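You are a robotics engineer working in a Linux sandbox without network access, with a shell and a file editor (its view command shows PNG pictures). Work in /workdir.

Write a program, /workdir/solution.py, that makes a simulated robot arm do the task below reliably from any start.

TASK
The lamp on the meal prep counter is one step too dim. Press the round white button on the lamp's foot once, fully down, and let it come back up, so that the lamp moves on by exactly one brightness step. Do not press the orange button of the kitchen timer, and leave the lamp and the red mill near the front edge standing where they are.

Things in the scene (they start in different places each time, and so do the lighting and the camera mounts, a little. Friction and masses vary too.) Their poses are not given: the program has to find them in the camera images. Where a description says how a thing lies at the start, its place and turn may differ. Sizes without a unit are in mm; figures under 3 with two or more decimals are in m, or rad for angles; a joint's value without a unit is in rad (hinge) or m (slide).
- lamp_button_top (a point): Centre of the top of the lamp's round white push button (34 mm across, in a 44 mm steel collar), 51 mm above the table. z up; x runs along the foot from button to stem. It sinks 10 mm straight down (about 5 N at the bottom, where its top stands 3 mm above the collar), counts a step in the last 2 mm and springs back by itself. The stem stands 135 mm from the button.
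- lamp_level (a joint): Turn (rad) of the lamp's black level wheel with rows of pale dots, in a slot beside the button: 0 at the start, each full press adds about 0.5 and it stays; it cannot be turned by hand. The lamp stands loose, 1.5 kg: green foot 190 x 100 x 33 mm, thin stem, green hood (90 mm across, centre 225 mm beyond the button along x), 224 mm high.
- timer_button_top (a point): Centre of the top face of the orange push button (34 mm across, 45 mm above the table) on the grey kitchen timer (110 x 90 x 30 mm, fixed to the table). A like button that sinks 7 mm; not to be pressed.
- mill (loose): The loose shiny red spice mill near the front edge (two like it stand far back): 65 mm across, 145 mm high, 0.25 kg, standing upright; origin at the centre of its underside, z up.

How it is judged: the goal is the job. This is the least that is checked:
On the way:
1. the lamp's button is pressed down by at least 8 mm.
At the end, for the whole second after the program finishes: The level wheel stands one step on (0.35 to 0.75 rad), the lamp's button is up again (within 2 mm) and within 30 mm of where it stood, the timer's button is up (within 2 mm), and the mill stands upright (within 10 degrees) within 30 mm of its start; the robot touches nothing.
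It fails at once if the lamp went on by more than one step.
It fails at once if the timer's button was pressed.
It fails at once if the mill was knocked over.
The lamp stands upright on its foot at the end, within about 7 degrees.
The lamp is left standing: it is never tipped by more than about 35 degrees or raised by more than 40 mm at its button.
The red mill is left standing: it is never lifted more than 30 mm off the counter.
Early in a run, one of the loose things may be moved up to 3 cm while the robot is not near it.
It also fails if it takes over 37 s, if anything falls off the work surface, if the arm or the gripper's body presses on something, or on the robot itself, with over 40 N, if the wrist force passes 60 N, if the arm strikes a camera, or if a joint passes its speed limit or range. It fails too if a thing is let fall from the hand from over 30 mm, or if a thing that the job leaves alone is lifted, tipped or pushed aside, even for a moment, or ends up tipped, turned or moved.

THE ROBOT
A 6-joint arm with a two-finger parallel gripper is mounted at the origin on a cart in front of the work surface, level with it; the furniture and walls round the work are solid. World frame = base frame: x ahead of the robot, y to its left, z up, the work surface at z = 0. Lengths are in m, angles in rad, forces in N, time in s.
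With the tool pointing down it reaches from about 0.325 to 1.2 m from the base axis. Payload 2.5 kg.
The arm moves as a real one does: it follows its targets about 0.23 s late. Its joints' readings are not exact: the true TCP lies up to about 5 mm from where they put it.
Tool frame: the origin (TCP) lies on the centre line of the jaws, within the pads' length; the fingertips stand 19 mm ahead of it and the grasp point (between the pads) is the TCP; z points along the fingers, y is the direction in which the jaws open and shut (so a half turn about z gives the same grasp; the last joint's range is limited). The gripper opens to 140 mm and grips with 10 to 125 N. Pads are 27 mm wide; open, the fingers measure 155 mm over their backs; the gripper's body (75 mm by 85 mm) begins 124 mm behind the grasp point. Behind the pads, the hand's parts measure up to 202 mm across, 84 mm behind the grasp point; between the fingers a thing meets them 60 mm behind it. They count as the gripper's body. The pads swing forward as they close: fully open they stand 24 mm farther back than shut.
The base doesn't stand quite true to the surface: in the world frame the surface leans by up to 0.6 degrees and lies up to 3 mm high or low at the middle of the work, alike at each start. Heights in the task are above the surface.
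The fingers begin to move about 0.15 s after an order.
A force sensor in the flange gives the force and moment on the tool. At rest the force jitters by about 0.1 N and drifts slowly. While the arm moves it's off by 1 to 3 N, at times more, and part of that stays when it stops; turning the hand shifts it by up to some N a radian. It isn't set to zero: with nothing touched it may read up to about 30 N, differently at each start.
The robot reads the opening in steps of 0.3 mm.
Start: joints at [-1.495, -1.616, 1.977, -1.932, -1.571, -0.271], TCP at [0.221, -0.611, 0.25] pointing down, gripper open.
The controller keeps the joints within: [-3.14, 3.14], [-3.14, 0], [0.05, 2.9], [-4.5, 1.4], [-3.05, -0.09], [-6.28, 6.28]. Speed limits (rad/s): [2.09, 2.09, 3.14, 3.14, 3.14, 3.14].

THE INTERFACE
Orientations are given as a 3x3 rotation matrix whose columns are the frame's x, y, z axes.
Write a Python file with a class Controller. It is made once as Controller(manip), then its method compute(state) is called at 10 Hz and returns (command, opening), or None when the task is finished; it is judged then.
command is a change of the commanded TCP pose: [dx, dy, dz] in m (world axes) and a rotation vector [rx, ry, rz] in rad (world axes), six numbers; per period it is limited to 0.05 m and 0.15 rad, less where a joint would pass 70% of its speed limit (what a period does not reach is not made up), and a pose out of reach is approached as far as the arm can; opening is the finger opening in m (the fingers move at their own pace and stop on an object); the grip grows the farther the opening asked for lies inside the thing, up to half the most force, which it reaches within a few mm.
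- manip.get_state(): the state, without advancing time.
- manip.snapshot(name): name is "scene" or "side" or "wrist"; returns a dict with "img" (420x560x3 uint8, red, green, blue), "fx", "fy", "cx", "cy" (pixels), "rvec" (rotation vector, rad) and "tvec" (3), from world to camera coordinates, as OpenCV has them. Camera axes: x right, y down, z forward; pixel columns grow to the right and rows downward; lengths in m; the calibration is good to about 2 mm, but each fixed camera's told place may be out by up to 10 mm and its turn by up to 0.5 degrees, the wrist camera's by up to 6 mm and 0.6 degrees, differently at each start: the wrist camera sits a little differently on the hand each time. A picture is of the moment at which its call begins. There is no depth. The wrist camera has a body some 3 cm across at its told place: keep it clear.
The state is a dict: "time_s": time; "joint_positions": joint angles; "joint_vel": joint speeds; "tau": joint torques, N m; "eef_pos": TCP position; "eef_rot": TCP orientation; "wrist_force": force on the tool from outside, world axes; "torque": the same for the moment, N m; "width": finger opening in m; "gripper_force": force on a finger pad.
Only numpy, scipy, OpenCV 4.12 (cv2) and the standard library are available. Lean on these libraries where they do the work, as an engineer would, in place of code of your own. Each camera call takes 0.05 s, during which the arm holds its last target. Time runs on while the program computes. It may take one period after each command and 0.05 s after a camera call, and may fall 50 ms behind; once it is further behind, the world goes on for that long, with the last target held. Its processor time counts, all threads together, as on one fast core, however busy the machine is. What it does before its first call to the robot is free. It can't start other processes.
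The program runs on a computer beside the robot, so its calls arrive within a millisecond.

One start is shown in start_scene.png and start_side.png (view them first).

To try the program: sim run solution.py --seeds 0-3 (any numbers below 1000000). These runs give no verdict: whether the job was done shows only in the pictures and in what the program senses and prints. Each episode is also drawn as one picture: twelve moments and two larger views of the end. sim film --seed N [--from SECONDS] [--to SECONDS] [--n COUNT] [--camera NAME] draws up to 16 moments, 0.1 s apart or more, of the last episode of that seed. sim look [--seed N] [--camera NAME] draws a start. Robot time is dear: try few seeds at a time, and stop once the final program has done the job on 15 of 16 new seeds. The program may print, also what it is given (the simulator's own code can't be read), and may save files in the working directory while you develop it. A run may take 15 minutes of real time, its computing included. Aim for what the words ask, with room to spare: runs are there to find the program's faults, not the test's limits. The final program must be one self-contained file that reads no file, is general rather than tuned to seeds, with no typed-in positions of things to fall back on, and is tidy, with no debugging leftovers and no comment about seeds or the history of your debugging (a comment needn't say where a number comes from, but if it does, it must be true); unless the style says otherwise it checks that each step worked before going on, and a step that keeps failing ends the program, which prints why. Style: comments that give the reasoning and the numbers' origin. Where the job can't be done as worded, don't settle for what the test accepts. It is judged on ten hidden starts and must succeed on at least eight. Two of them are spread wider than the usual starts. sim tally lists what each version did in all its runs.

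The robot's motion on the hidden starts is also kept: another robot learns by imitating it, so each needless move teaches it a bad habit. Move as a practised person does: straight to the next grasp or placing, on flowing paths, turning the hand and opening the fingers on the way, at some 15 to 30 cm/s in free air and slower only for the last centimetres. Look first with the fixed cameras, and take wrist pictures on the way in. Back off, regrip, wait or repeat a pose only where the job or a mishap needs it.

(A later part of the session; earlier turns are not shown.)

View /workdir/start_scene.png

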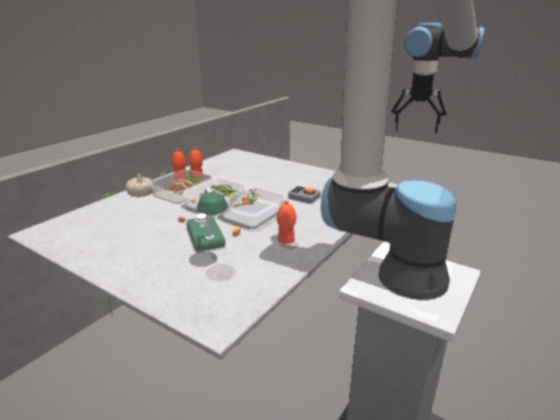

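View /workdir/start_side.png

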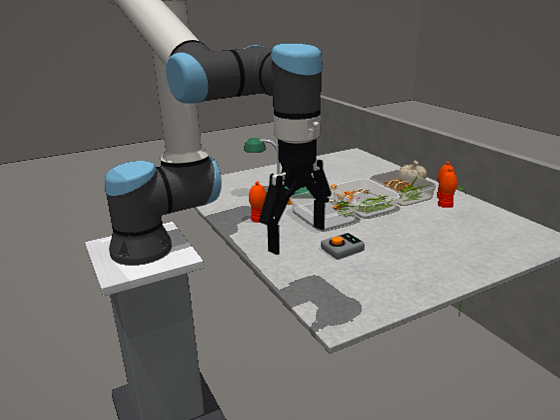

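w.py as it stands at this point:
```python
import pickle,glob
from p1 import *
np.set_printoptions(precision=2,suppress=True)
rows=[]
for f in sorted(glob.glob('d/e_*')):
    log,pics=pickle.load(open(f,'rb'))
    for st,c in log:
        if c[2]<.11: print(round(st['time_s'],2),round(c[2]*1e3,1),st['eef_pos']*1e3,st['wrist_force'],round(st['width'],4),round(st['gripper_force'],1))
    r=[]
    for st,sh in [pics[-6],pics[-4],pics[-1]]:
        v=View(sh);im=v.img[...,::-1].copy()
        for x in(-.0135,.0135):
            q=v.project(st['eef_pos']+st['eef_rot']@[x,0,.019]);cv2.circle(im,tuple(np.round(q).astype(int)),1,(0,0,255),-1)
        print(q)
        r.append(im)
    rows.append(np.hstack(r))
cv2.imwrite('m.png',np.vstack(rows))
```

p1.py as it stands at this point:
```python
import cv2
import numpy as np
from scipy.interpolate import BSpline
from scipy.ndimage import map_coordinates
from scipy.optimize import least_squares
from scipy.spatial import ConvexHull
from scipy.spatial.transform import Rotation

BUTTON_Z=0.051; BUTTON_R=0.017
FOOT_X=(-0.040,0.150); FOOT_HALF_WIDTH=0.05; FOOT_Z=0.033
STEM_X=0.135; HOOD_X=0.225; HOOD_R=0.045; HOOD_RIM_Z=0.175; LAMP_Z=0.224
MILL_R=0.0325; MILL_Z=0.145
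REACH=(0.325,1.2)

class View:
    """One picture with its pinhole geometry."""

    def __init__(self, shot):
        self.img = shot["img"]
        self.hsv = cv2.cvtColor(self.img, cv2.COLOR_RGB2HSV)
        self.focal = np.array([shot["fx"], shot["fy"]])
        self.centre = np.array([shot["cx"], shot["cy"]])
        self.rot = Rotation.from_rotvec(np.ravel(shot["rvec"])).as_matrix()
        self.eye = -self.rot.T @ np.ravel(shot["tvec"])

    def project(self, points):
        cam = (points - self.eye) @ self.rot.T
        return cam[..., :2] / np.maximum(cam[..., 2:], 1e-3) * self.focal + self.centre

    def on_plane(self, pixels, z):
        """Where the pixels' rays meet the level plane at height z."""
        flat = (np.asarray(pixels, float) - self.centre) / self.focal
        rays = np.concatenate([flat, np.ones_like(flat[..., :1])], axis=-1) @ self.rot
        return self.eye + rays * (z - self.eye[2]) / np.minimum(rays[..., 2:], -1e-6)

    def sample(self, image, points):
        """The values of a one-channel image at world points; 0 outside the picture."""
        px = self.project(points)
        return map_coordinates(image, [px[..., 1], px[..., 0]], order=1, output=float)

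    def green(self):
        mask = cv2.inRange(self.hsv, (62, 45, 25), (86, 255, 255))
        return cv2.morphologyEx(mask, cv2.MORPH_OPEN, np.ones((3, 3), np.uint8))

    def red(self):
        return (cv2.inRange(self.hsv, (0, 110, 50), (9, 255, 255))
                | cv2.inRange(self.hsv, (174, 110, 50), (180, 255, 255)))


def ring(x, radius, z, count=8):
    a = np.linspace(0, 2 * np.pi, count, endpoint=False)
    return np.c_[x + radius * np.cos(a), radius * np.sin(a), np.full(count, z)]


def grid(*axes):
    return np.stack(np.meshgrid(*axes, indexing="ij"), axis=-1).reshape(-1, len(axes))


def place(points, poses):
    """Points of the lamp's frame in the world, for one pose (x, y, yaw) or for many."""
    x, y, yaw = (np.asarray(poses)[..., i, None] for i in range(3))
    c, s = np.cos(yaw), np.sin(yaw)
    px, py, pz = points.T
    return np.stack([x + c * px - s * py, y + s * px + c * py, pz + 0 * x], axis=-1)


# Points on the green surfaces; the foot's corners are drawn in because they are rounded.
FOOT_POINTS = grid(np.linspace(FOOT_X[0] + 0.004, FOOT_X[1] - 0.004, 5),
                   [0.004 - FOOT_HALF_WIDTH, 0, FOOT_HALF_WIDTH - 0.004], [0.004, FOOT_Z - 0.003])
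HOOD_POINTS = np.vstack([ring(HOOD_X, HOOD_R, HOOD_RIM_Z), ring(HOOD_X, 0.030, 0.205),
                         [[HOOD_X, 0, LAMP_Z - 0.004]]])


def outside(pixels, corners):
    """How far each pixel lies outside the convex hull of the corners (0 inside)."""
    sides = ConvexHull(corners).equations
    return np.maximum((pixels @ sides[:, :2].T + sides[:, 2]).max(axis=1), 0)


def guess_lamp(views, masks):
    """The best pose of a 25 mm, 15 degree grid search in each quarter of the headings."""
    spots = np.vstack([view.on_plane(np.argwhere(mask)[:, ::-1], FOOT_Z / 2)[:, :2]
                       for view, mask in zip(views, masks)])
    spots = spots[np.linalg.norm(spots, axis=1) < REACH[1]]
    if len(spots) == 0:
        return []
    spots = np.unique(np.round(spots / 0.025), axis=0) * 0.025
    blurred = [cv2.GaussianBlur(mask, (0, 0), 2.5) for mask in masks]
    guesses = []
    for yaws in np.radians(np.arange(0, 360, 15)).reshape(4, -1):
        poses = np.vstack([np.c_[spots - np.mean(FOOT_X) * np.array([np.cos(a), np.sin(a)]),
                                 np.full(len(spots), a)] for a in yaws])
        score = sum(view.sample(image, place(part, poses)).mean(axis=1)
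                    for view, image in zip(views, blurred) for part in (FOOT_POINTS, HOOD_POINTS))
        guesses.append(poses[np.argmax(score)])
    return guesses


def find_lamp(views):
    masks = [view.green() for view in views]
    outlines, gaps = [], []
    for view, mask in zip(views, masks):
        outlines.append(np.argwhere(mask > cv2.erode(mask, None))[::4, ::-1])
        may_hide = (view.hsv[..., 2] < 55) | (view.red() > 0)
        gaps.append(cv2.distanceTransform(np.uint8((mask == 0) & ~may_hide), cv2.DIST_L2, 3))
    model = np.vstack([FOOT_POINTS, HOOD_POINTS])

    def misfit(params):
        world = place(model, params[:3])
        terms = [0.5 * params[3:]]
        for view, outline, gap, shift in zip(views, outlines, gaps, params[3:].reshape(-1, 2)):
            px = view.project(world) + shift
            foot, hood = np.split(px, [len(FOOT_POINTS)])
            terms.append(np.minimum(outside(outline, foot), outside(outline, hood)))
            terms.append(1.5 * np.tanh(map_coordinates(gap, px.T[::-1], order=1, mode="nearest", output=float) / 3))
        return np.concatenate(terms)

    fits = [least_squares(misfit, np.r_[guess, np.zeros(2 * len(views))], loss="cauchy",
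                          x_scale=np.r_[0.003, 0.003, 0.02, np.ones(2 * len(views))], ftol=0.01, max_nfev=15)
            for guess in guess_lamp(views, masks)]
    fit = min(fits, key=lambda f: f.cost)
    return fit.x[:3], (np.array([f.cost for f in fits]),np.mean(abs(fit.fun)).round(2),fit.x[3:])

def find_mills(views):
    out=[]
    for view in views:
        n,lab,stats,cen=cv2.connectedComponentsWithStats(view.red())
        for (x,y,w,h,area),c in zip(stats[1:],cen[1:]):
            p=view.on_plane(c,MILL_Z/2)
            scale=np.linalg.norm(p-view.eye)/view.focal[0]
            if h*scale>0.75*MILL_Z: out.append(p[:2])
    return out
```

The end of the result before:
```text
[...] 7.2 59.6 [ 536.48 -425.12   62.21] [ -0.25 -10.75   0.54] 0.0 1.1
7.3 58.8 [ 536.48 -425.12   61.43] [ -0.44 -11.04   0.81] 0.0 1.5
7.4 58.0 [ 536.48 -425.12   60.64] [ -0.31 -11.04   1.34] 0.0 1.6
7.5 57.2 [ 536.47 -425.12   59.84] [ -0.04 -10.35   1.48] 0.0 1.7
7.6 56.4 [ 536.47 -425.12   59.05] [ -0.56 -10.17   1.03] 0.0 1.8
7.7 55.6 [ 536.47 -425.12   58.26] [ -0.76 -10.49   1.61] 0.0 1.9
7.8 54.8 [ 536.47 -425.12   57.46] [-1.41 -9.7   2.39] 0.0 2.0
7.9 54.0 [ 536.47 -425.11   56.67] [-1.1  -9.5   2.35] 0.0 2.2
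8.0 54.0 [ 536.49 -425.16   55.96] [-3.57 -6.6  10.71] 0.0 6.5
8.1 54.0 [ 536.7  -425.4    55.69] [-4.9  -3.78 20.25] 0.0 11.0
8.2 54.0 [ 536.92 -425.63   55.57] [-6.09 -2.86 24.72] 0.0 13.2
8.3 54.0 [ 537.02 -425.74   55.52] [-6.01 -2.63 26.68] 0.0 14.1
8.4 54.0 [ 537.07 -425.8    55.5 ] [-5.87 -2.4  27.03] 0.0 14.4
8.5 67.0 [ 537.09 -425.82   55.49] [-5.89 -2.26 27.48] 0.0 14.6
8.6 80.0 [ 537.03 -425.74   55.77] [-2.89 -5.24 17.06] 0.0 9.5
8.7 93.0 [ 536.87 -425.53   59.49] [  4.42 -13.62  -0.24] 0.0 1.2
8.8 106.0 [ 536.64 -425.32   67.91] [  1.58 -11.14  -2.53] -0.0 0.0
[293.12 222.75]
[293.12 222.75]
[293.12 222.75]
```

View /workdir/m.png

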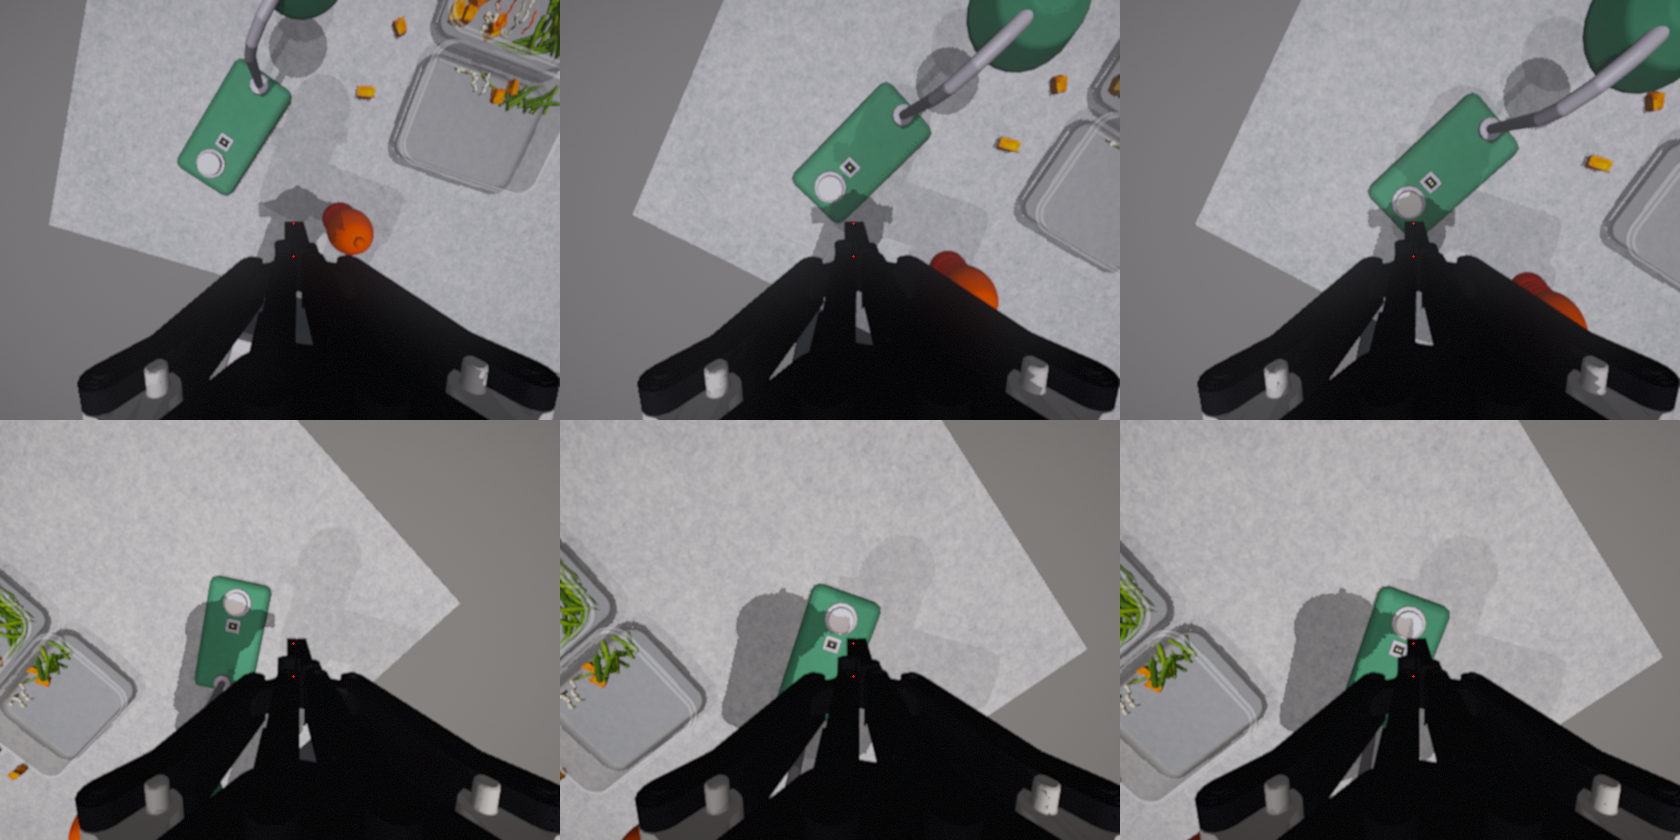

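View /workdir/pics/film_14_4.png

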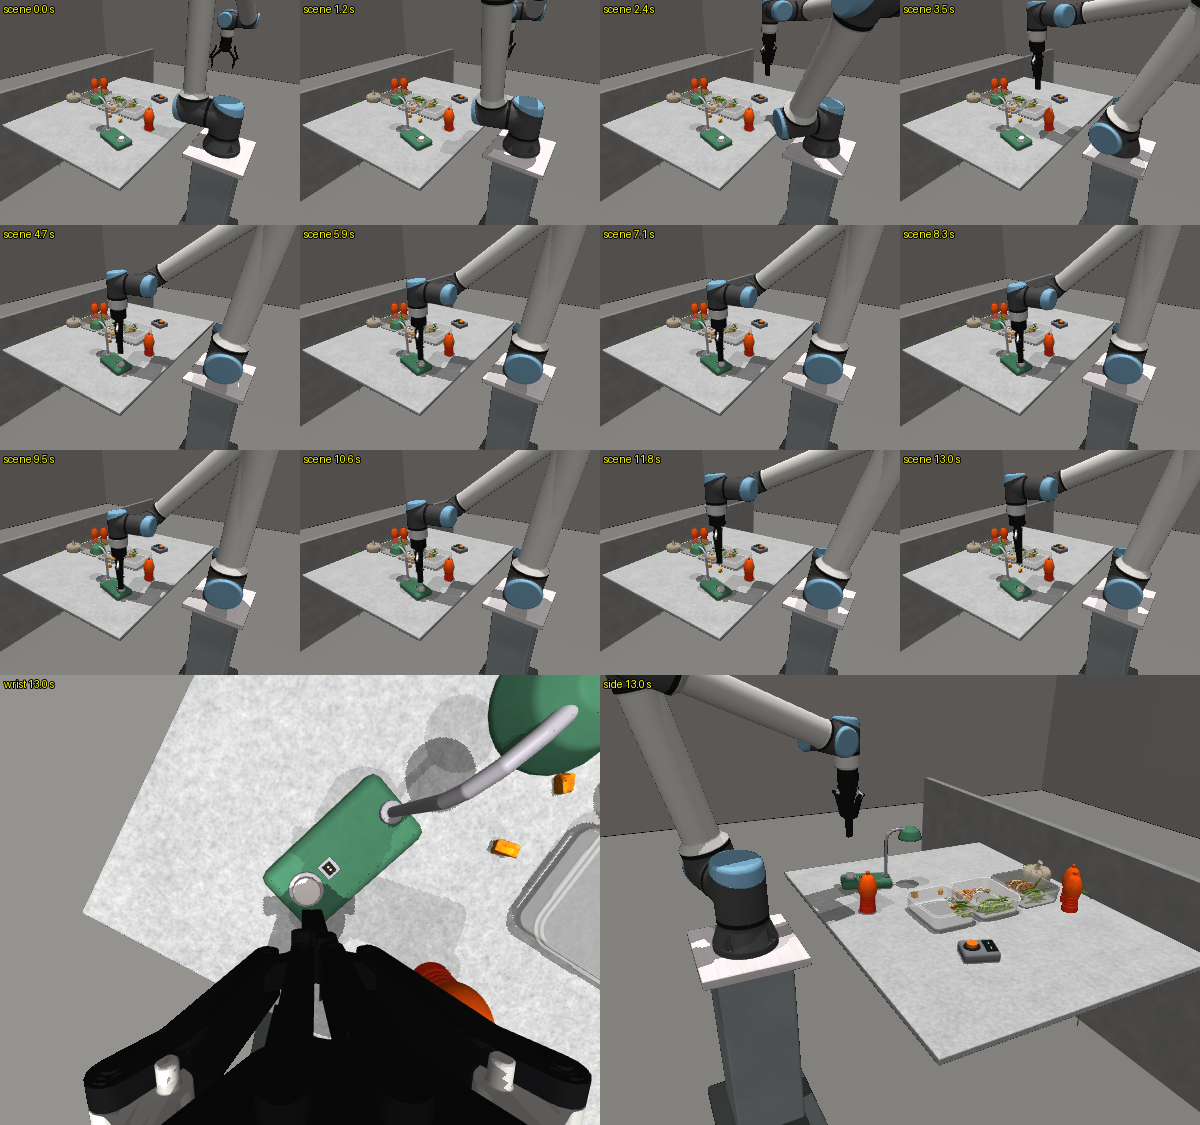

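```bash
cd /workdir; python3 - <<'E'
import pickle,glob
from p1 import *
for i in (1,3,6,9):
    d=pickle.load(open(f'd/start{i}.pkl','rb'))
    for n in('scene','side'):
        v=View(d[n]);k,lab,st,c=cv2.connectedComponentsWithStats(v.green());print(i,n,st[1:].tolist())
for f in sorted(glob.glob('d/e_*')):
    log,pics=pickle.load(open(f,'rb'));st,sh=pics[-6];v=View(sh)
    print(v.hsv[216:228,280:310:2,2])
E=st['eef_rot'];eye=E.T@(v.eye-st['eef_pos'])
px=np.argwhere(v.hsv[...,2]<25)[:,::-1];px=px[px[:,1]>215]
r=np.c_[(px-v.centre)/v.focal,np.ones(len(px))]@v.rot@E
P=eye+r*((.0165-eye[0])/r[:,:1])
for z in np.arange(.01,-.16,-.015):
    m=abs(P[:,2]-z)<.002
    if m.any():print(round(z,3),round(np.ptp(P[m,1])/2,3))
E
```

```text
1 scene [[316, 124, 11, 13, 105], [308, 126, 6, 9, 33], [291, 174, 32, 23, 445], [156, 253, 5, 4, 17], [149, 258, 4, 4, 15]]
1 side [[385, 202, 33, 24, 625], [317, 234, 66, 36, 1207]]
3 scene [[302, 140, 21, 15, 203], [296, 195, 21, 30, 406], [189, 245, 3, 3, 9]]
3 side [[324, 191, 25, 22, 430], [274, 225, 45, 31, 823], [258, 230, 5, 10, 46]]
6 scene [[151, 189, 26, 22, 368], [170, 256, 59, 47, 1351]]
6 side [[224, 176, 44, 15, 498], [375, 248, 3, 3, 9]]
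9 scene [[279, 137, 13, 13, 133], [284, 187, 25, 24, 358], [184, 242, 8, 8, 38]]
9 side [[368, 198, 30, 23, 525], [290, 243, 64, 28, 1098], [352, 252, 3, 3, 9]]
[[121 116 116 109 105 104 109 107 104 103 103 104 102 102 108]
 [122 123 122 114 105 106 108 106 103 103 103 103 103 102 112]
 [122 123 124 118 108 109 108 105 104 103 103 102 102 105 114]
 [122 123 125 119 114 115 111 105 104 104 102 102 104 111 118]
 [122 122 121 114 113 113 110 102  97  97  96  95 107 118 119]
 [123 122 112  88  87  88  87  82  75  72  73  77 111 123 121]
 [122 121  96  52  51  51  53  54  45  44  45  51 107 129 123]
 [120 122  86  35  34  34  34  38  33  31  33  38  99 129 124]
 [121 122  85  33  36  36  33  33  33  32  32  32  89 128 124]
 [123 124  86  35  33  33  34  33  34  32  32  31  80 126 124]
 [124 126  85  33  36  33  34  35  34  33  32  30  68 122 126]
 [124 127  85  33  34  35  33  35  34  33  31  32  56 120 126]]
[[184 179 177 174 175 171 171 173 183 177 173 173 175 179 183]
 [187 181 177 166 156 149 152 155 173 161 154 155 157 171 180]
 [188 181 178 152 108 107 108 111 136 119 111 112 112 150 177]
 [187 181 178 143  55  50  53  55  75  61  55  53  55 129 175]
 [184 178 179 142  24  11   9  15  23  18  17  14  19 115 175]
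 [181 175 179 144  25   6   5   7   7   5   4   9   7  95 173]
 [178 174 178 145  25   8   5  12  10   2  15   2   5  76 168]
 [176 174 179 144  25   9   8  13   8  10  10  10   8  60 163]
 [177 176 180 145  26  10  15   7  11  11  13  10   8  43 152]
 [179 175 180 144  26  10  10   8   8   7   6  10   9  29 139]
 [181 173 179 144  25  10  10  11   8   9   8   7   5  18 125]
 [182 172 178 142  25   9   9   9   9   7  13  15   3  11 109]]
0.01 0.005
-0.005 0.006
-0.02 0.006
-0.035 0.011
-0.05 0.011
-0.065 0.031
-0.08 0.037
-0.095 0.041
-0.11 0.046
-0.125 0.052
-0.14 0.06
```

```bash
cd /workdir; cat > solution.py <<'E'
"""Press the lamp's button once with the tips of the shut gripper.

The fixed cameras give the lamp's place to a few centimetres. The hand flies there in one arc,
shutting on the way, while wrist pictures steer the arc's end onto the button. The press goes by
feel: the first touch tells where the bottom will be, and the hard stop proves it was reached.

Lengths are in m, forces in N, times in s. The lamp's frame has its origin on the counter under
the button, and x towards the stem.
"""
import cv2
import numpy as np
from scipy.interpolate import BSpline, make_interp_spline
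from scipy.ndimage import map_coordinates
from scipy.optimize import least_squares
from scipy.spatial import ConvexHull
from scipy.spatial.transform import Rotation

# From the task description.
PERIOD = 0.1
REACH = 1.2
TIP_AHEAD = 0.019              # fingertips ahead of the TCP
PAD_HALF_WIDTH = 0.0135
BUTTON_Z = 0.051
STROKE = 0.010
BOTTOM_FORCE = 5.0
COLLAR_R = 0.022
COLLAR_Z = BUTTON_Z - STROKE - 0.003
FOOT_HALF_WIDTH = 0.050
FOOT_Z = 0.033
HOOD_X = 0.225
HOOD_R = 0.045
LAMP_Z = 0.224
HEIGHT_DOUBT = 0.012           # 5 mm TCP + 3 mm surface + 0.6 degrees of lean over 0.4 m

# Read off the pictures.
FOOT_X = (-0.040, 0.150)       # the ends of the 190 mm foot
HOOD_RIM_Z = 0.175
GREEN = ((62, 45, 25), (86, 255, 255))  # HSV; the lamp's hue ran from 70 to 78 with the lighting
DARK = 55                      # the robot's black parts are darker than this, glare apart

# Heights of the TCP. The lamp is the tallest thing on the counter, so a flight above it also
# clears the mill and the timer. The descent is vertical, and up to the mill's height the shut hand
# was measured to reach only some 40 mm from its axis: it stays over the lamp's own foot.
CRUISE_Z = LAMP_Z + TIP_AHEAD + 0.065
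COMMIT_Z = LAMP_Z + TIP_AHEAD + 0.020   # no lower until the wrist camera has seen the button
TOUCH_Z = BUTTON_Z + TIP_AHEAD
HOVER_Z = TOUCH_Z + 0.008      # the press begins; the lagging arm is then still 2-3 cm higher
CLEAR_Z = TOUCH_Z + 0.050

ARC_RADIUS = 0.47              # bows the flight round the base, outside the 0.325 m inner reach
FLY_SPEED = 0.28
ACCELERATION = 0.5
# The arm trails its target by a measured 0.32 s, and a touch is noticed up to one period late.
# At 20 mm/s that makes 8.4 mm, so the target is still short of the button's bottom.
TOUCH_SPEED = 0.020
# Against the stop the force was measured to rise by about 13 N per mm of target, so the same
# delay costs only some 15 N at 3 mm/s.
CREEP_SPEED = 0.003

# Measured: the pad force reads 0 in free air and half the load on the tips in contact, without
# the wrist sensor's wander; the button's spring starts at about 1 N.
PRELOAD = 1.0
TOUCH_FORCE = PRELOAD / 2
WRIST_DOUBT = 4.0              # above the wrist sensor's 1 to 3 N error in motion
STOP_FORCE = BOTTOM_FORCE + 3.0  # more than the spring alone can give

ATTEMPTS = 3


class View:
    """One picture with its pinhole geometry."""

    def __init__(self, shot):
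        self.hsv = cv2.cvtColor(shot["img"], cv2.COLOR_RGB2HSV)
        self.value = self.hsv[..., 2]
        self.green = cv2.morphologyEx(cv2.inRange(self.hsv, *GREEN), cv2.MORPH_OPEN, None)
        self.focal = np.array([shot["fx"], shot["fy"]])
        self.centre = np.array([shot["cx"], shot["cy"]])
        self.rot = Rotation.from_rotvec(np.ravel(shot["rvec"])).as_matrix()
        self.eye = -self.rot.T @ np.ravel(shot["tvec"])

    def project(self, points):
        cam = (points - self.eye) @ self.rot.T
        return cam[..., :2] / np.maximum(cam[..., 2:], 1e-3) * self.focal + self.centre

    def on_plane(self, pixels, z):
        """The (x, y) at which the pixels' rays meet the level plane at height z."""
        flat = (np.asarray(pixels, float) - self.centre) / self.focal
        rays = np.concatenate([flat, np.ones_like(flat[..., :1])], axis=-1) @ self.rot
        return self.eye[:2] + rays[..., :2] * (z - self.eye[2]) / np.minimum(rays[..., 2:], -1e-6)


def sample(image, pixels):
    return map_coordinates(image, [pixels[..., 1], pixels[..., 0]], order=1, mode="nearest",
                           output=float)


def grid(*axes):
    return np.stack(np.meshgrid(*axes, indexing="ij"), axis=-1).reshape(-1, len(axes))


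def hood_ring(radius, z):
    angles = np.radians(np.arange(0, 360, 45))
    return np.c_[HOOD_X + radius * np.cos(angles), radius * np.sin(angles), np.full(8, z)]


# Points on the lamp's green surfaces, drawn in by a few mm where the edges are rounded.
FOOT_POINTS = grid(np.linspace(FOOT_X[0] + 0.004, FOOT_X[1] - 0.004, 5),
                   np.linspace(-1, 1, 3) * (FOOT_HALF_WIDTH - 0.004), [0.004, FOOT_Z - 0.003])
HOOD_POINTS = np.vstack([hood_ring(HOOD_R, HOOD_RIM_Z), hood_ring(0.030, 0.205),
                         [HOOD_X, 0, LAMP_Z - 0.004]])


def place(points, poses):
    """Points of the lamp's frame in the world, for one pose (x, y, yaw) or for many."""
    x, y, yaw = (poses[..., i, None] for i in range(3))
    cos, sin = np.cos(yaw), np.sin(yaw)
    px, py, pz = points.T
    return np.stack(np.broadcast_arrays(x + cos * px - sin * py, y + sin * px + cos * py, pz), -1)


def outside(pixels, corners):
    """How far each pixel lies outside the convex hull of the corners (0 inside)."""
    sides = ConvexHull(corners).equations
    return np.maximum((pixels @ sides[:, :2].T + sides[:, 2]).max(axis=1), 0)


def guess_lamp(views):
    """For each quarter of the headings, the grid pose that lays most of the model on green."""
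    cell = 0.025  # a quarter of the foot's width
    spots = np.vstack([view.on_plane(np.argwhere(view.green)[:, ::-1], FOOT_Z / 2)
                       for view in views])
    spots = spots[np.linalg.norm(spots, axis=1) < REACH]
    if len(spots) == 0:
        return []
    spots = np.unique(np.round(spots / cell), axis=0) * cell
    blurred = [cv2.GaussianBlur(view.green, (0, 0), 2.5) for view in views]  # by half a cell
    guesses = []
    for yaws in np.radians(np.arange(0, 360, 15)).reshape(4, -1):
        poses = np.vstack([np.c_[spots - np.mean(FOOT_X) * np.array([np.cos(yaw), np.sin(yaw)]),
                                 np.full(len(spots), yaw)] for yaw in yaws])
        score = sum(sample(image, view.project(place(part, poses))).mean(axis=1)
                    for view, image in zip(views, blurred) for part in (FOOT_POINTS, HOOD_POINTS))
        guesses.append(poses[np.argmax(score)])
    return guesses


def find_lamp(views):
    """The button's (x, y) from the lamp's outline in the fixed cameras, or None.

    The button itself is too often hidden to be looked for. Instead, all green must lie within the
    model, and the model must lie on green or on something that may hide it.
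    """
    outlines, gaps = [], []
    for view in views:
        outlines.append(np.argwhere(view.green > cv2.erode(view.green, None))[::4, ::-1])
        may_hide = (view.value < DARK) | (view.hsv[..., 1] > 110)  # black arm, vivid mill
        gaps.append(cv2.distanceTransform(np.uint8((view.green == 0) & ~may_hide), cv2.DIST_L2, 3))
    model = np.vstack([FOOT_POINTS, HOOD_POINTS])

    def misfit(params):
        # Each picture may slide by a few pixels, as its camera is out by up to 10 mm, 0.5 degrees.
        world, slides = place(model, params[:3]), params[3:].reshape(-1, 2)
        stray, bare = [], []
        for view, outline, gap, slide in zip(views, outlines, gaps, slides):
            pixels = view.project(world) + slide
            foot, hood = np.split(pixels, [len(FOOT_POINTS)])
            stray.append(np.minimum(outside(outline, foot), outside(outline, hood)))
            # Capped, because the arm's pale parts hide the lamp too.
            bare.append(1.5 * np.tanh(sample(gap, pixels) / 3))
        return np.concatenate(stray + bare + [0.5 * slides.ravel()])

    # The Cauchy loss lets the timer's green digits go. 3 mm or 0.02 rad are about one pixel.
    no_slide = np.zeros(2 * len(views))
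    fits = [least_squares(misfit, np.r_[guess, no_slide], loss="cauchy", ftol=0.01, max_nfev=15,
                          x_scale=np.r_[0.003, 0.003, 0.02, no_slide + 1])
            for guess in guess_lamp(views)]
    if not fits:
        return None
    best = min(fits, key=lambda fit: fit.cost)
    explained = np.mean(best.fun[:sum(map(len, outlines))] < 3)
    return best.x[:2] if explained > 0.6 else None


def find_button(view, near):
    """The button's (x, y) in a wrist picture, or None: a pale disc with green all round it."""
    # The picture is redrawn from straight above at 1 mm a pixel. 160 mm each way holds the button
    # even if the lamp was taken end for end, which puts it 110 mm off.
    mm, half = 0.001, 160
    corners = grid([0, 2 * half], [0, 2 * half])
    seen_at = view.project(np.c_[near + (corners - half) * mm, np.full(4, COLLAR_Z)])
    warp = cv2.getPerspectiveTransform(np.float32(seen_at), np.float32(corners))
    signed = np.float32(np.where(view.green > 0, -1, view.value > DARK))  # fingers count nothing
    plan = cv2.warpPerspective(signed, warp, (2 * half, 2 * half))

    radius = np.hypot(*np.mgrid[-32:33, -32:33]) * mm
    disc = radius < COLLAR_R - mm
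    rim = (radius > COLLAR_R + mm) & (radius < COLLAR_R + 10 * mm)
    score = cv2.filter2D(plan, -1, np.float32(disc / disc.sum() - rim / rim.sum()) / 2)
    _, best, _, where = cv2.minMaxLoc(score)
    # A perfect match gives 1; a button in plain view was measured at 0.8 to 0.9.
    return near + (np.array(where) - half) * mm if best > 0.7 else None


def find_camera_error(view, state):
    """How far off the wrist camera sees the shut fingertips (tool frame), or None.

    The camera's mounting error moves the button in the picture by nearly the same distance, so
    taking it off aims the real fingertips at the real button.
    """
    edge = state["eef_pos"] + state["eef_rot"] @ [PAD_HALF_WIDTH, 0, TIP_AHEAD]
    half = 28  # pixels: up to 12 for the mounting error, 10 for half the tips, and some to spare
    left, top = np.round(view.project(edge)).astype(int) - half
    patch = view.value[top:top + 2 * half, left:left + 2 * half]
    # The fingers come in from the bottom. Their own shade sets the threshold, as glare lifts it.
    dark = np.uint8(patch < np.percentile(patch[-10:], 15) + 20)
    _, labels = cv2.connectedComponents(cv2.morphologyEx(dark, cv2.MORPH_OPEN, np.ones((5, 11))))
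    rows, columns = np.nonzero((labels > 0) & (labels == labels[-1].max()))
    if len(rows) == 0:
        return None
    columns = columns[rows < rows.min() + 4]
    if rows.min() < half - 14 or not 12 <= np.ptp(columns) <= 24:
        return None  # run together with something dark behind them
    seen = view.on_plane([left + columns.mean(), top + rows.min() - 1], edge[2])
    return state["eef_rot"].T @ np.r_[seen - edge[:2], 0]


def plan_arc(start, goal):
    """A smooth path up, across and straight down to the goal, by distance along it; its length."""
    middle = (start[:2] + goal) / 2
    radius = min(ARC_RADIUS, (np.linalg.norm(start[:2]) + np.linalg.norm(goal)) / 2)
    middle *= max(1, radius / np.linalg.norm(middle))
    # The climb comes first, as the hood may stand right beside the hand.
    controls = [start, np.r_[0.8 * start[:2] + 0.2 * middle, CRUISE_Z], np.r_[middle, CRUISE_Z],
                np.r_[goal, CRUISE_Z], np.r_[goal, (CRUISE_Z + HOVER_Z) / 2], np.r_[goal, HOVER_Z]]
    points = BSpline([0, 0, 0, 0, 1, 2, 3, 3, 3, 3], controls, 3)(np.linspace(0, 3, 200))
    along = np.r_[0, np.cumsum(np.linalg.norm(np.diff(points, axis=0), axis=1))]
    return make_interp_spline(along, points, k=1), along[-1]


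class Controller:
    """The steps are generators that yield one command a period."""

    def __init__(self, manip):
        cv2.setNumThreads(1)  # all threads' time counts, so more of them gain nothing
        self.manip = manip
        self.state = manip.get_state()
        self.target = np.array(self.state["eef_pos"])
        self.button = None  # (x, y) as last seen by the wrist camera
        self.camera_errors = []
        self.steps = self.run()

    def compute(self, state):
        self.state = state
        return next(self.steps, None)

    def run(self):
        for _ in range(ATTEMPTS):
            goal = self.button
            if goal is None:
                goal = find_lamp([View(self.manip.snapshot(name)) for name in ("scene", "side")])
            if goal is None:
                trouble = "the fixed cameras do not show the lamp"
            elif not (yield from self.approach(goal)):
                trouble = "the wrist camera does not show the button where it was expected"
            else:
                stopped, travel = yield from self.press()
                yield from self.move_to(np.r_[self.target[:2], CLEAR_Z])
                # Past half the stroke a step may have been counted: never risk a second one.
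                if travel > STROKE / 2:
                    yield from self.finish(stopped, travel)
                    return
                trouble = "the fingertips met nothing that gives way like the button"
                self.button = None
            print(f"Attempt failed: {trouble}.")
            yield from self.move_to(np.r_[self.target[:2], CRUISE_Z])
        print(f"Giving up after {ATTEMPTS} attempts: {trouble}.")

    def command(self, target, turn=0.0):
        """Steps stay well inside the arm's limits, so their sum is the commanded position."""
        step, self.target = target - self.target, target
        return np.r_[step, 0, 0, turn], 0.0

    def pace(self, length):
        """Yield the distance covered at each period, speeding up and slowing down evenly."""
        done, speed, before = 0.0, 0.0, self.state["time_s"]
        while done < length:
            # A picture stretches its period by half; going by the clock keeps the speed even.
            elapsed = np.clip(self.state["time_s"] - before, PERIOD, 1.5 * PERIOD)
            before = self.state["time_s"]
            change = ACCELERATION * elapsed
            braking = np.sqrt(2 * ACCELERATION * (length - done)) - change / 2
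            speed = max(min(speed + change, FLY_SPEED, braking), TOUCH_SPEED)
            done = min(done + speed * elapsed, length)
            yield done

    def move_to(self, goal):
        start = self.target
        length = np.linalg.norm(goal - start)
        for done in self.pace(length):
            yield self.command(start + (goal - start) * done / length)

    def look(self, near):
        """Update the button's place from one wrist picture."""
        state = self.manip.get_state()
        view = View(self.manip.snapshot("wrist"))
        error = find_camera_error(view, state) if state["width"] < 0.001 else None
        if error is not None:
            self.camera_errors.append(error)
        seen = find_button(view, near)
        if seen is not None:
            error = np.median(self.camera_errors or [np.zeros(3)], axis=0)
            self.button = seen - (state["eef_rot"] @ error)[:2]

    def approach(self, goal):
        """Fly to just above the button; False, still above the lamp, if the aim is not sure."""
        arc, length = plan_arc(self.target, goal)
        # The button is round, so the hand just turns with the base. That keeps the camera beside
        # the line of flight, where the fingers do not hide what lies ahead.
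        turn = np.arctan2(goal[1], goal[0]) - np.arctan2(self.target[1], self.target[0])
        turned, shift, committed = 0.0, np.zeros(2), False
        for count, done in enumerate(self.pace(length)):
            point = arc(done)
            distance = np.linalg.norm(point[:2] - goal)
            # The button is in view from 0.25 m away until the fingers cover it, 0.1 m above it.
            if count % 2 and distance < 0.25 and self.state["eef_pos"][2] > TOUCH_Z + 0.1:
                self.look(goal)
            miss = np.zeros(2) if self.button is None else self.button - goal - shift
            if not committed and point[2] < min(COMMIT_Z, self.target[2]):
                # The descent lasts long enough to steer out 30 mm, but not much more.
                if self.button is None or np.linalg.norm(miss) > 0.03:
                    return False
                committed = True
            shift += np.clip(miss / 2, -0.01, 0.01)  # eased in at 0.1 m/s an axis at most
            # The turn is over before the descent, as it would shift the force reading.
            due = turn * min(1, done / max(length - 0.15, length / 2))
            yield self.command(point + np.r_[shift, 0], due - turned)
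            turned = due
        return True

    def press(self):
        """Go down until something stops the fingers; return whether it did, and how far it gave."""
        free = [self.state["wrist_force"][2]]  # readings in free air: the sensor's zero
        top = None  # TCP height at which the tips meet the button at rest
        travel = 0.0
        while self.target[2] > TOUCH_Z - STROKE - HEIGHT_DOUBT - 0.003:  # 3 mm for the arm's give
            height = self.state["eef_pos"][2]
            pads = 2 * self.state["gripper_force"]
            wrist = self.state["wrist_force"][2] - np.median(free)
            if top is not None:
                travel = top - height
            if (pads + wrist) / 2 > STOP_FORCE:
                return True, travel

            if pads < TOUCH_FORCE and wrist < WRIST_DOUBT:
                if top is None:
                    free.append(self.state["wrist_force"][2])
            elif top is None and height < TOUCH_Z + HEIGHT_DOUBT:
                # The spring's force tells how far the button has sunk already, which cannot be
                # much more than one period's way.
                sunk = (max(pads, PRELOAD) - PRELOAD) / (BOTTOM_FORCE - PRELOAD) * STROKE
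                top = height + min(sunk, TOUCH_SPEED * PERIOD)

            step = TOUCH_SPEED * PERIOD
            if top is not None:
                step = np.clip(self.target[2] - (top - STROKE), CREEP_SPEED * PERIOD, step)
            yield self.command(self.target - [0, 0, step])
        return False, travel

    def finish(self, stopped, travel):
        """Let the lagging arm get clear of the button, and say how the press went."""
        for _ in range(10):
            if self.state["eef_pos"][2] > CLEAR_Z - 0.02:
                break
            yield self.command(self.target)
        if 2 * self.state["gripper_force"] > TOUCH_FORCE:
            print("Stopping: the fingers still touch something after the lift.")
        elif stopped and travel > STROKE - 0.002:  # the step is counted in the last 2 mm
            print(f"Pressed the button {1000 * travel:.1f} mm to its stop and let it go.")
        else:
            print(f"Stopping: the button gave {1000 * travel:.1f} mm, but a full press is not "
                  "certain, and another might count twice.")
E
cat > mkrec.sh <<'E'
cat solution.py > rec.py; cat >> rec.py <<'F'

import pickle
Base=Controller
class Controller(Base):
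    def run(s):
        s.log=[];s.pics=[]
        for c in Base.run(s):
            s.log.append((s.state,s.target.copy())); yield c
        print('end',s.state['time_s'],'camerr',np.round(np.array(s.camera_errors)[:,:2]*1e3,1).tolist())
        b=s.target[:2].copy()
        yield from s.move_to(s.target+[0,0,.17])
        yield from s.move_to(s.target-s.state['eef_rot'][:,0]*.05)
        for _ in range(3): yield s.command(s.target)
        s.pics.append((s.state,s.manip.snapshot('wrist')))
        pickle.dump((s.log,s.pics,b),open('/workdir/d/r_%.3f_%.3f.pkl'%tuple(b),'wb'))
    def look(s,near):
        m=s.manip
        class P:
            get_state=staticmethod(m.get_state)
            def snapshot(n):
                sh=m.snapshot(n);s.pics.append((s.state,sh));return sh
        s.manip=P;Base.look(s,near);s.manip=m
        print(round(s.state['time_s'],2),s.state['eef_pos'].round(3),None if s.button is None else np.round((s.button-near)*1e3,1))
F
E
sh mkrec.sh; sim run rec.py --seeds 0-3
```

```text
seed 0: ran (10.15 s)
  peaks (forces smoothed over 0.04 s; joint_speed as a share of its limit): {'wrist_N': 15.45, 'joint_speed': 0.29}
  printed:
    2.6 [ 0.518 -0.112  0.307] [10.1 11.6]
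    2.85 [ 0.552 -0.057  0.306] [10.  11.2]
    3.1 [0.591 0.007 0.301] [9.9 9.9]
    3.35 [0.628 0.068 0.292] [9.6 9.5]
    3.6 [0.662 0.124 0.268] [10.3 10.1]
    3.85 [0.684 0.161 0.217] [10.   9.5]
    Pressed the button 10.4 mm to its stop and let it go.
    end 6.7 camerr [[-5.7, 2.3], [-5.7, 2.3], [-5.7, 2.3], [-5.7, 2.3], [-5.7, 2.3], [-5.7, 2.0]]
seed 1: ran (8.45 s)
  peaks (forces smoothed over 0.04 s; joint_speed as a share of its limit): {'wrist_N': 12.14, 'joint_speed': 0.27}
  printed:
    1.0 [ 0.314 -0.525  0.304] [ 7.8 17.1]
    1.25 [ 0.359 -0.48   0.308] [ 8.2 17.1]
    1.5 [ 0.412 -0.424  0.307] [ 7.7 17. ]
    1.75 [ 0.464 -0.373  0.301] [ 8.3 17.1]
    2.0 [ 0.509 -0.33   0.274] [ 8.9 17.3]
    2.25 [ 0.532 -0.309  0.216] [ 9.3 17.5]
    Pressed the button 10.3 mm to its stop and let it go.
    end 5.0 camerr [[-4.9, -3.3], [-4.9, -3.5], [-4.9, -3.5], [-4.9, -3.5], [-4.9, -3.5], [-4.9, -3.9]]
seed 2: ran (10.02 s, 0.07 s of it while the program computed)
  peaks (forces smoothed over 0.04 s; joint_speed as a share of its limit): {'wrist_N': 11.76, 'joint_speed': 0.29}
  printed:
    2.47 [ 0.467 -0.148  0.307] [ 11.9 -18. ]
    2.72 [ 0.497 -0.096  0.306] [ 11.8 -18.3]
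    2.97 [ 0.535 -0.046  0.302] [ 12.7 -17.6]
    3.22 [0.57  0.011 0.294] [ 12.5 -15.8]
    3.47 [0.602 0.068 0.272] [ 13.2 -15.1]
    3.72 [0.623 0.109 0.223] [ 13.9 -14.5]
    Pressed the button 10.2 mm to its stop and let it go.
    end 6.5667 camerr [[-6.5, 2.2], [-6.5, 2.2], [-6.5, 2.2], [-6.5, 2.2], [-6.5, 2.2], [-6.5, 2.2]]
seed 3: ran (8.65 s)
  peaks (forces smoothed over 0.04 s; joint_speed as a share of its limit): {'wrist_N': 15.5, 'joint_speed': 0.3}
  printed:
    1.2 [ 0.287 -0.439  0.307] [17.6 13.8]
    1.45 [ 0.312 -0.379  0.308] [17.8 14.1]
    1.7 [ 0.345 -0.309  0.307] [17.  13.4]
    1.95 [ 0.373 -0.241  0.301] [16.8 14. ]
    2.2 [ 0.396 -0.181  0.278] [16.6 13.5]
    2.45 [ 0.409 -0.146  0.225] [16.6 13.7]
    Pressed the button 10.3 mm to its stop and let it go.
    end 5.2 camerr [[-3.3, 0.7], [-3.3, 0.7], [-2.5, 0.9], [-2.5, 0.5], [-2.5, 0.9], [-1.8, 0.3]]
seed 0 drawn, picture: /workdir/pics/film_18_0.png
seed 1 drawn, picture: /workdir/pics/film_18_1.png
seed 2 drawn, picture: /workdir/pics/film_18_2.png
seed 3 drawn, picture: /workdir/pics/film_18_3.png
4 run
```

```bash
cd /workdir; cat > w.py <<'E'
import pickle,glob,sys
from solution import *
np.set_printoptions(precision=1,suppress=True)
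cols=[]
def plan(sh,b):
    v=View(sh);a=np.linspace(-.06,.06,300)
    px=v.project(grid(b[0]+a,b[1]+a,[.038]).reshape(300,300,3)).astype(np.float32)
    return cv2.remap(sh['img'][...,::-1].copy(),px,None,cv2.INTER_CUBIC)
for f in sorted(glob.glob('d/r_*')):
    log,pics,b=pickle.load(open(f,'rb'))
    cols.append(np.vstack([plan(pics[-3][1],b),plan(pics[-1][1],b),cv2.resize(pics[0][1]['img'][195:251,265:321,::-1],(300,300),interpolation=0)]))
cv2.imwrite('m.png',np.hstack(cols))
for (a,_),(st,c) in zip(log,log[1:]):
    print(round(st['time_s'],2),c*1e3,st['eef_pos']*1e3,round(np.linalg.norm(st['eef_pos']-a['eef_pos'])/(st['time_s']-a['time_s']),3),st['wrist_force'][2].round(1),round(st['gripper_force'],2),round(st['width'],3))
E
python3 w.py; sim film --seed 1 --from 3.2 --to 5 --n 8 --camera side; sim film --seed 0 --from 4.4 --to 6.6 --n 8 --camera wrist
```

View /workdir/m.png

```text
0.2 [ 231.5 -593.5  261.7] [ 221.  -611.2  250.3] 0.001 -15.6 0.0 0.14
0.3 [ 239.7 -579.7  268.8] [ 221.9 -609.6  251.3] 0.021 -15.8 0.0 0.13
0.4 [ 250.4 -561.5  276.4] [ 225.6 -603.4  255.2] 0.081 -15.2 0.0 0.105
0.5 [ 263.9 -538.7  283.9] [ 231.8 -593.2  261.2] 0.134 -15.5 0.0 0.08
0.6 [ 277.9 -515.2  289.9] [ 240.2 -579.4  268.1] 0.176 -15.5 0.0 0.055
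0.7 [ 291.9 -491.5  294.7] [ 250.9 -561.8  275.4] 0.219 -15.4 0.0 0.03
0.8 [ 306.1 -467.6  298.3] [ 263.4 -541.2  282.4] 0.251 -15.6 0.0 0.005
0.9 [ 320.3 -443.6  301.2] [ 276.8 -518.9  288.4] 0.267 -15.4 0.0 0.0
1.0 [ 334.5 -419.6  303.4] [ 290.7 -495.8  293.3] 0.274 -16.0 0.0 0.0
1.1 [ 348.8 -395.6  305. ] [ 304.8 -472.1  297.3] 0.278 -15.6 0.0 0.0
1.2 [ 363.  -371.5  306.2] [ 319.  -448.3  300.4] 0.279 -15.9 0.0 0.0
1.3 [ 377.3 -347.4  307. ] [ 333.2 -424.4  302.7] 0.28 -15.3 0.0 0.0
1.4 [ 391.5 -323.3  307.5] [ 347.5 -400.4  304.5] 0.28 -15.8 0.0 0.0
1.5 [ 405.8 -299.2  307.8] [ 361.7 -376.4  305.8] 0.28 -15.3 0.0 0.0
1.6 [ 420.1 -275.1  308. ] [ 376.  -352.3  306.7] 0.28 -15.5 0.0 0.0
1.7 [ 434.4 -251.1  308. ] [ 390.3 -328.3  307.3] 0.28 -15.3 0.0 0.0
1.8 [ 448.6 -227.   308. ] [ 404.5 -304.2  307.7] 0.279 -15.6 0.0 0.0
1.9 [ 462.9 -202.9  308. ] [ 418.8 -280.2  307.9] 0.279 -15.2 0.0 0.0
2.0 [ 477.2 -178.8  307.9] [ 433.  -256.2  308. ] 0.279 -15.4 0.0 0.0
2.1 [ 491.4 -154.7  307.8] [ 447.2 -232.1  308. ] 0.279 -14.7 0.0 0.0
2.2 [ 505.7 -130.6  307.5] [ 461.5 -208.1  308. ] 0.279 -15.2 0.0 0.0
2.3 [ 520.  -106.5  307.1] [ 475.7 -184.1  307.9] 0.279 -14.6 0.0 0.0
2.4 [534.3 -82.4 306.5] [ 489.9 -160.1  307.8] 0.279 -16.2 0.0 0.0
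2.5 [548.5 -58.4 305.5] [ 504.2 -136.1  307.6] 0.279 -15.7 0.0 0.0
2.6 [567.8 -28.5 304.2] [ 518.4 -112.   307.2] 0.279 -15.6 0.0 0.0
2.75 [591.7  10.5 301.2] [538.  -78.6 306.3] 0.258 -16.0 0.0 0.0
2.85 [607.1  35.7 298.4] [551.5 -56.8 305.5] 0.257 -14.6 0.0 0.0
3.0 [628.9  72.  292. ] [576.5 -17.3 303.3] 0.312 -14.9 0.0 0.0
3.1 [643.   95.1 285.6] [591.2   6.8 301.3] 0.283 -14.4 0.0 0.0
3.25 [663.  128.5 270.3] [614.8  45.5 296.2] 0.304 -14.4 0.0 0.0
3.35 [674.4 147.5 253.7] [628.4  68.3 291.7] 0.269 -14.0 0.0 0.0
3.5 [685.5 166.1 218.2] [650.1 104.1 279.5] 0.291 -15.5 0.0 0.0
3.6 [689.3 172.2 191.1] [662.  124.1 268.3] 0.258 -15.0 0.0 0.0
3.75 [691.5 175.8 149.3] [677.3 149.9 239. ] 0.28 -15.9 0.0 0.0
3.85 [691.8 176.1 125.1] [683.8 161.  217.5] 0.251 -12.8 0.0 0.0
4.0 [691.9 176.2  98.2] [689.5 170.7 176.3] 0.285 -15.9 0.0 0.0
4.1 [691.9 176.2  86.5] [691.3 173.7 152.5] 0.241 -14.7 0.0 0.0
4.2 [691.8 176.2  79.8] [692.1 175.1 128.3] 0.242 -14.5 0.0 0.0
4.3 [691.8 176.1  78. ] [692.  175.7 107.7] 0.205 -16.3 0.0 0.0
4.4 [691.8 176.1  76. ] [692.  176.   93.7] 0.14 -16.0 0.0 0.0
4.5 [691.8 176.1  74. ] [691.8 176.1  85.2] 0.085 -15.2 0.0 0.0
4.6 [691.8 176.1  72. ] [691.8 176.1  80.4] 0.048 -15.0 0.0 0.0
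4.7 [691.8 176.1  70. ] [691.8 176.1  77.2] 0.032 -14.5 0.0 0.0
4.8 [691.8 176.1  68. ] [691.8 176.1  74.7] 0.025 -15.4 0.0 0.0
4.9 [691.8 176.1  66. ] [691.8 176.1  72.5] 0.022 -15.1 0.0 0.0
5.0 [691.8 176.1  64. ] [691.8 176.1  70.4] 0.021 -15.2 0.0 0.0
5.1 [691.8 176.1  62. ] [691.9 176.1  68.4] 0.02 -15.1 0.0 0.0
5.2 [691.8 176.1  60. ] [691.9 176.1  66.4] 0.02 -13.9 0.53 0.0
5.3 [691.8 176.1  58. ] [691.9 176.1  64.4] 0.02 -13.6 0.82 0.0
5.4 [691.8 176.1  56.5] [691.9 176.2  62.4] 0.02 -13.1 1.12 0.0
5.5 [691.8 176.1  56.2] [691.9 176.2  60.5] 0.02 -12.1 1.63 0.0
5.6 [691.8 176.1  55.9] [691.8 176.2  58.7] 0.018 -11.3 1.88 0.0
5.7 [691.8 176.1  55.6] [691.8 176.2  57.5] 0.012 -11.1 2.04 0.0
5.8 [691.8 176.1  55.3] [691.8 176.2  56.7] 0.007 -10.9 2.16 0.0
5.9 [691.8 176.1  55. ] [691.8 176.2  56.3] 0.005 -7.9 3.52 0.0
6.0 [691.8 176.1  60. ] [691.9 176.2  56.1] 0.002 -1.4 6.67 0.0
6.1 [691.8 176.1  70. ] [692.  176.2  56.1] 0.002 -2.8 6.15 0.0
6.2 [691.8 176.1  85. ] [691.9 176.2  57.5] 0.014 -12.2 1.79 0.0
6.3 [691.8 176.1 101.2] [691.9 176.2  62.5] 0.05 -14.4 0.94 0.0
6.4 [691.8 176.1 112.4] [691.8 176.1  71.7] 0.092 -16.6 0.0 0.0
6.5 [691.8 176.1 118.6] [692.  176.1  84.3] 0.126 -15.8 0.0 0.0
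6.6 [691.8 176.1 120. ] [692.2 176.1  97.3] 0.129 -15.1 0.0 0.0
picture: /workdir/pics/part_0_1.png
picture: /workdir/pics/part_1_0.png
```

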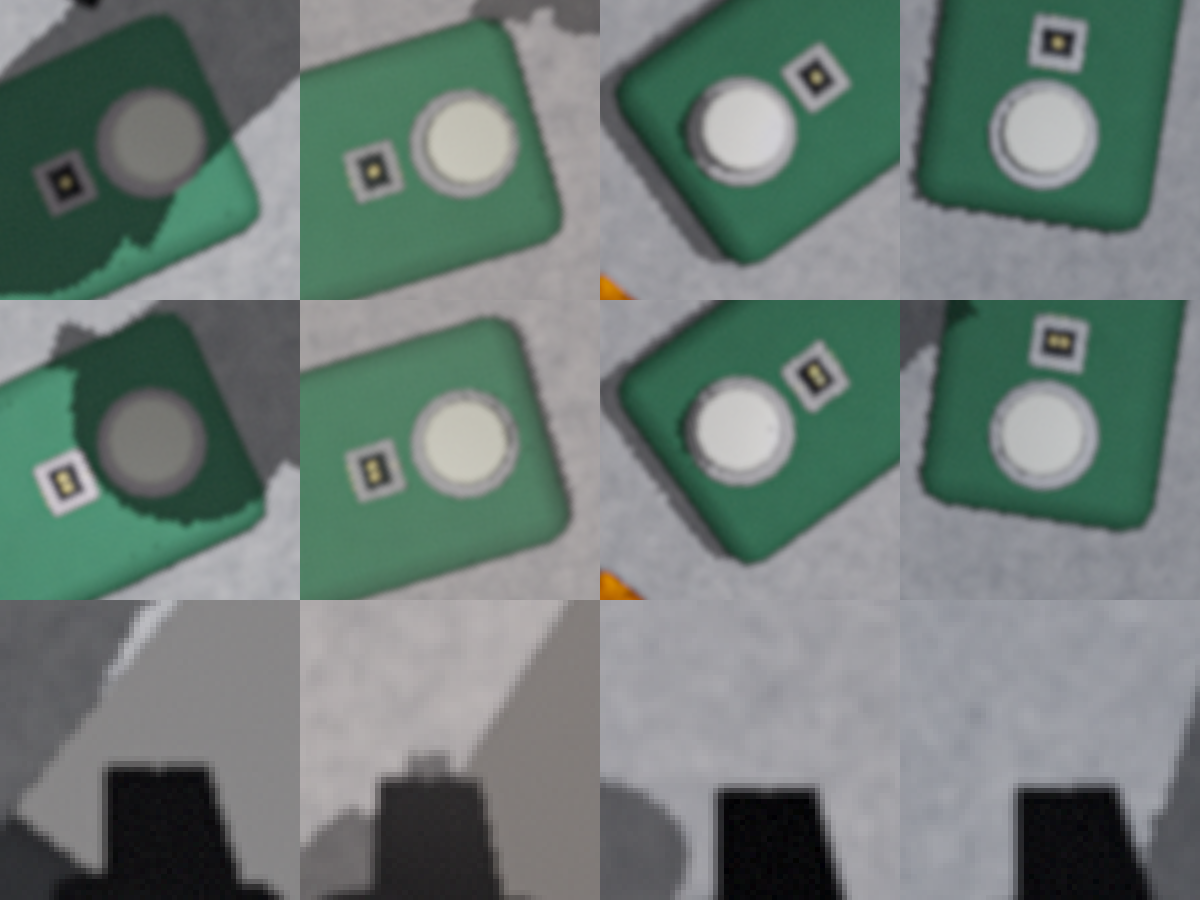

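View /workdir/pics/part_1_0.png

```bash
cd /workdir; python3 - <<'E'
s=open('solution.py').read()
s=s.replace('''    signed = np.float32(np.where(view.green > 0, -1, view.value > DARK))  # fingers count nothing
''','''    # Even in the hand's shadow the button is paler than the darkest green. The fingers are darker,
    # and count neither for nor against it.
    pale = view.value > min(DARK, np.percentile(view.value[view.green > 0], 2))
    signed = np.float32(np.where(view.green > 0, -1, pale))
''')
s=s.replace('''round it."""
''','''round it."""
    if not view.green.any():
        return None
''')
s=s.replace("(62, 45, 25)","(60, 40, 20)")
open('solution.py','w').write(s)
E
cat > t.py <<'E'
import pickle,glob
from solution import *
rng=np.random.default_rng(0)
M={'same':lambda i:i,'dark':lambda i:i*.5,'bright':lambda i:i*1.4,'warm':lambda i:i*[1.08,1,.9],'cool':lambda i:i*[.92,1,1.1],'haze':lambda i:i*.75+45,'noise':lambda i:i+rng.normal(0,6,i.shape)}
def mod(sh,f): return View({**sh,'img':np.clip(f(sh['img'].astype(float)),0,255).astype(np.uint8)})
D=[pickle.load(open(f'd/start{i}.pkl','rb')) for i in range(12)]
R=[pickle.load(open(f,'rb')) for f in glob.glob('d/r_*')]
ref=None
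e=lambda a,b:None if a is None else round(1e3*np.linalg.norm(a-b))
for k,f in M.items():
    P=[find_lamp([mod(d[n],f) for n in('scene','side')]) for d in D];ref=ref or P
    print(k,[e(a,b) for a,b in zip(P,ref)],[e(find_button(mod(p[i][1],f),b+.03),b) for _,p,b in R for i in(0,-2)])
E
python3 t.py
```

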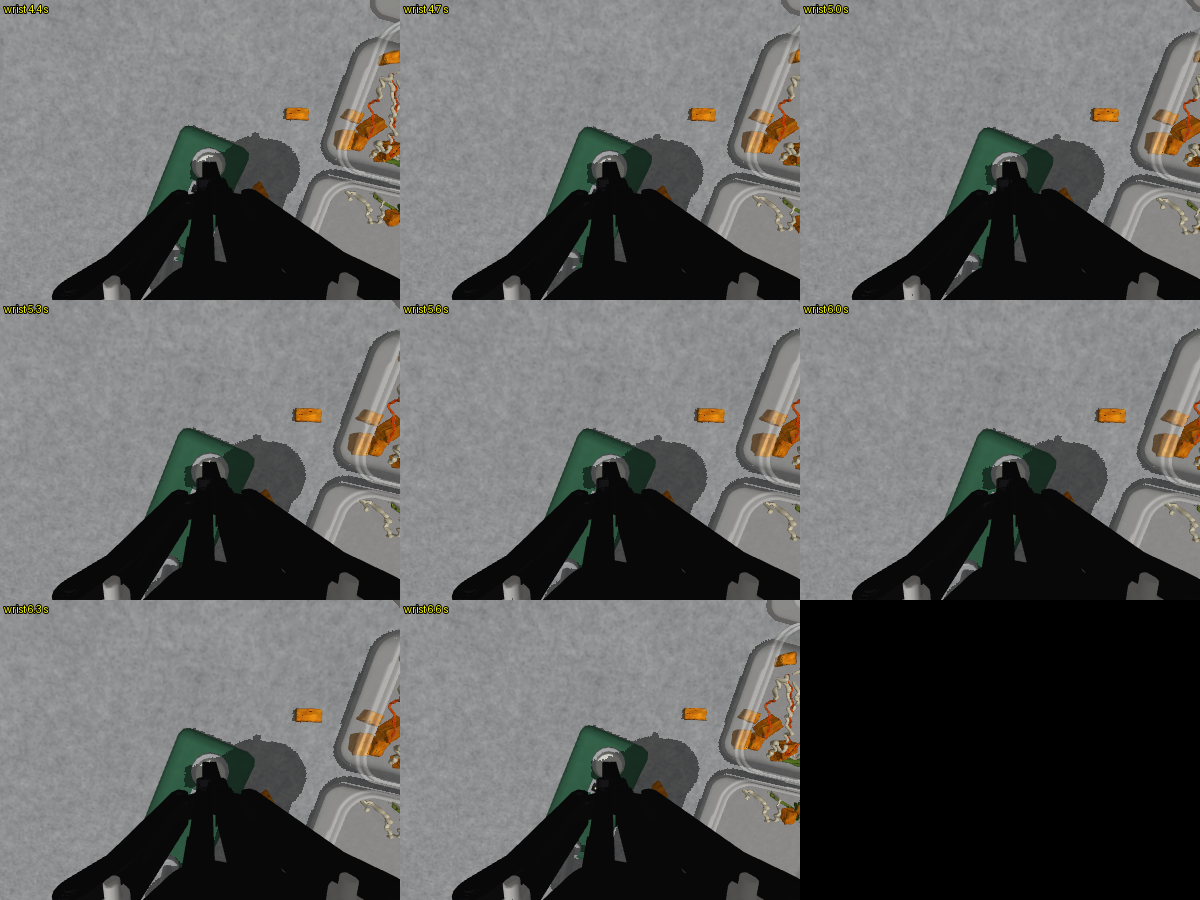

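```text
same [0, 0, 0, 0, 0, 0, 0, 0, 0, 0, 0, 0] [6, 6, 10, 7, 6, 6, 3, 3]
dark [0, 3, 69, 7, 3, 1, 1, 1, 6, 0, 2, 9] [6, 6, 10, 7, 6, 6, 3, 3]
bright [0, 1, 1, 3, 0, 2, 1, 1, 1, 1, 4, 3] [6, 6, 10, 7, 6, 6, 3, 3]
warm [14, 3, 9, 12, 86, 2, 10, 7, 38, 4, 10, 5] [6, 6, 10, 7, None, 5, None, 3]
cool [4, 0, 2, 9, 1, 1, 13, 6, 2, 3, 2, 4] [7, 6, 10, 8, 5, 5, None, 3]
haze [7, 1, 5, 11, 2, 1, 11, 10, 3, 4, 8, 6] [7, 6, 10, 7, 5, 5, None, 3]
noise [5, 1, 10, 7, 13, 2, 6, 16, 7, 4, 6, 7] [6, 5, 10, 8, 5, 5, 3, None]
```

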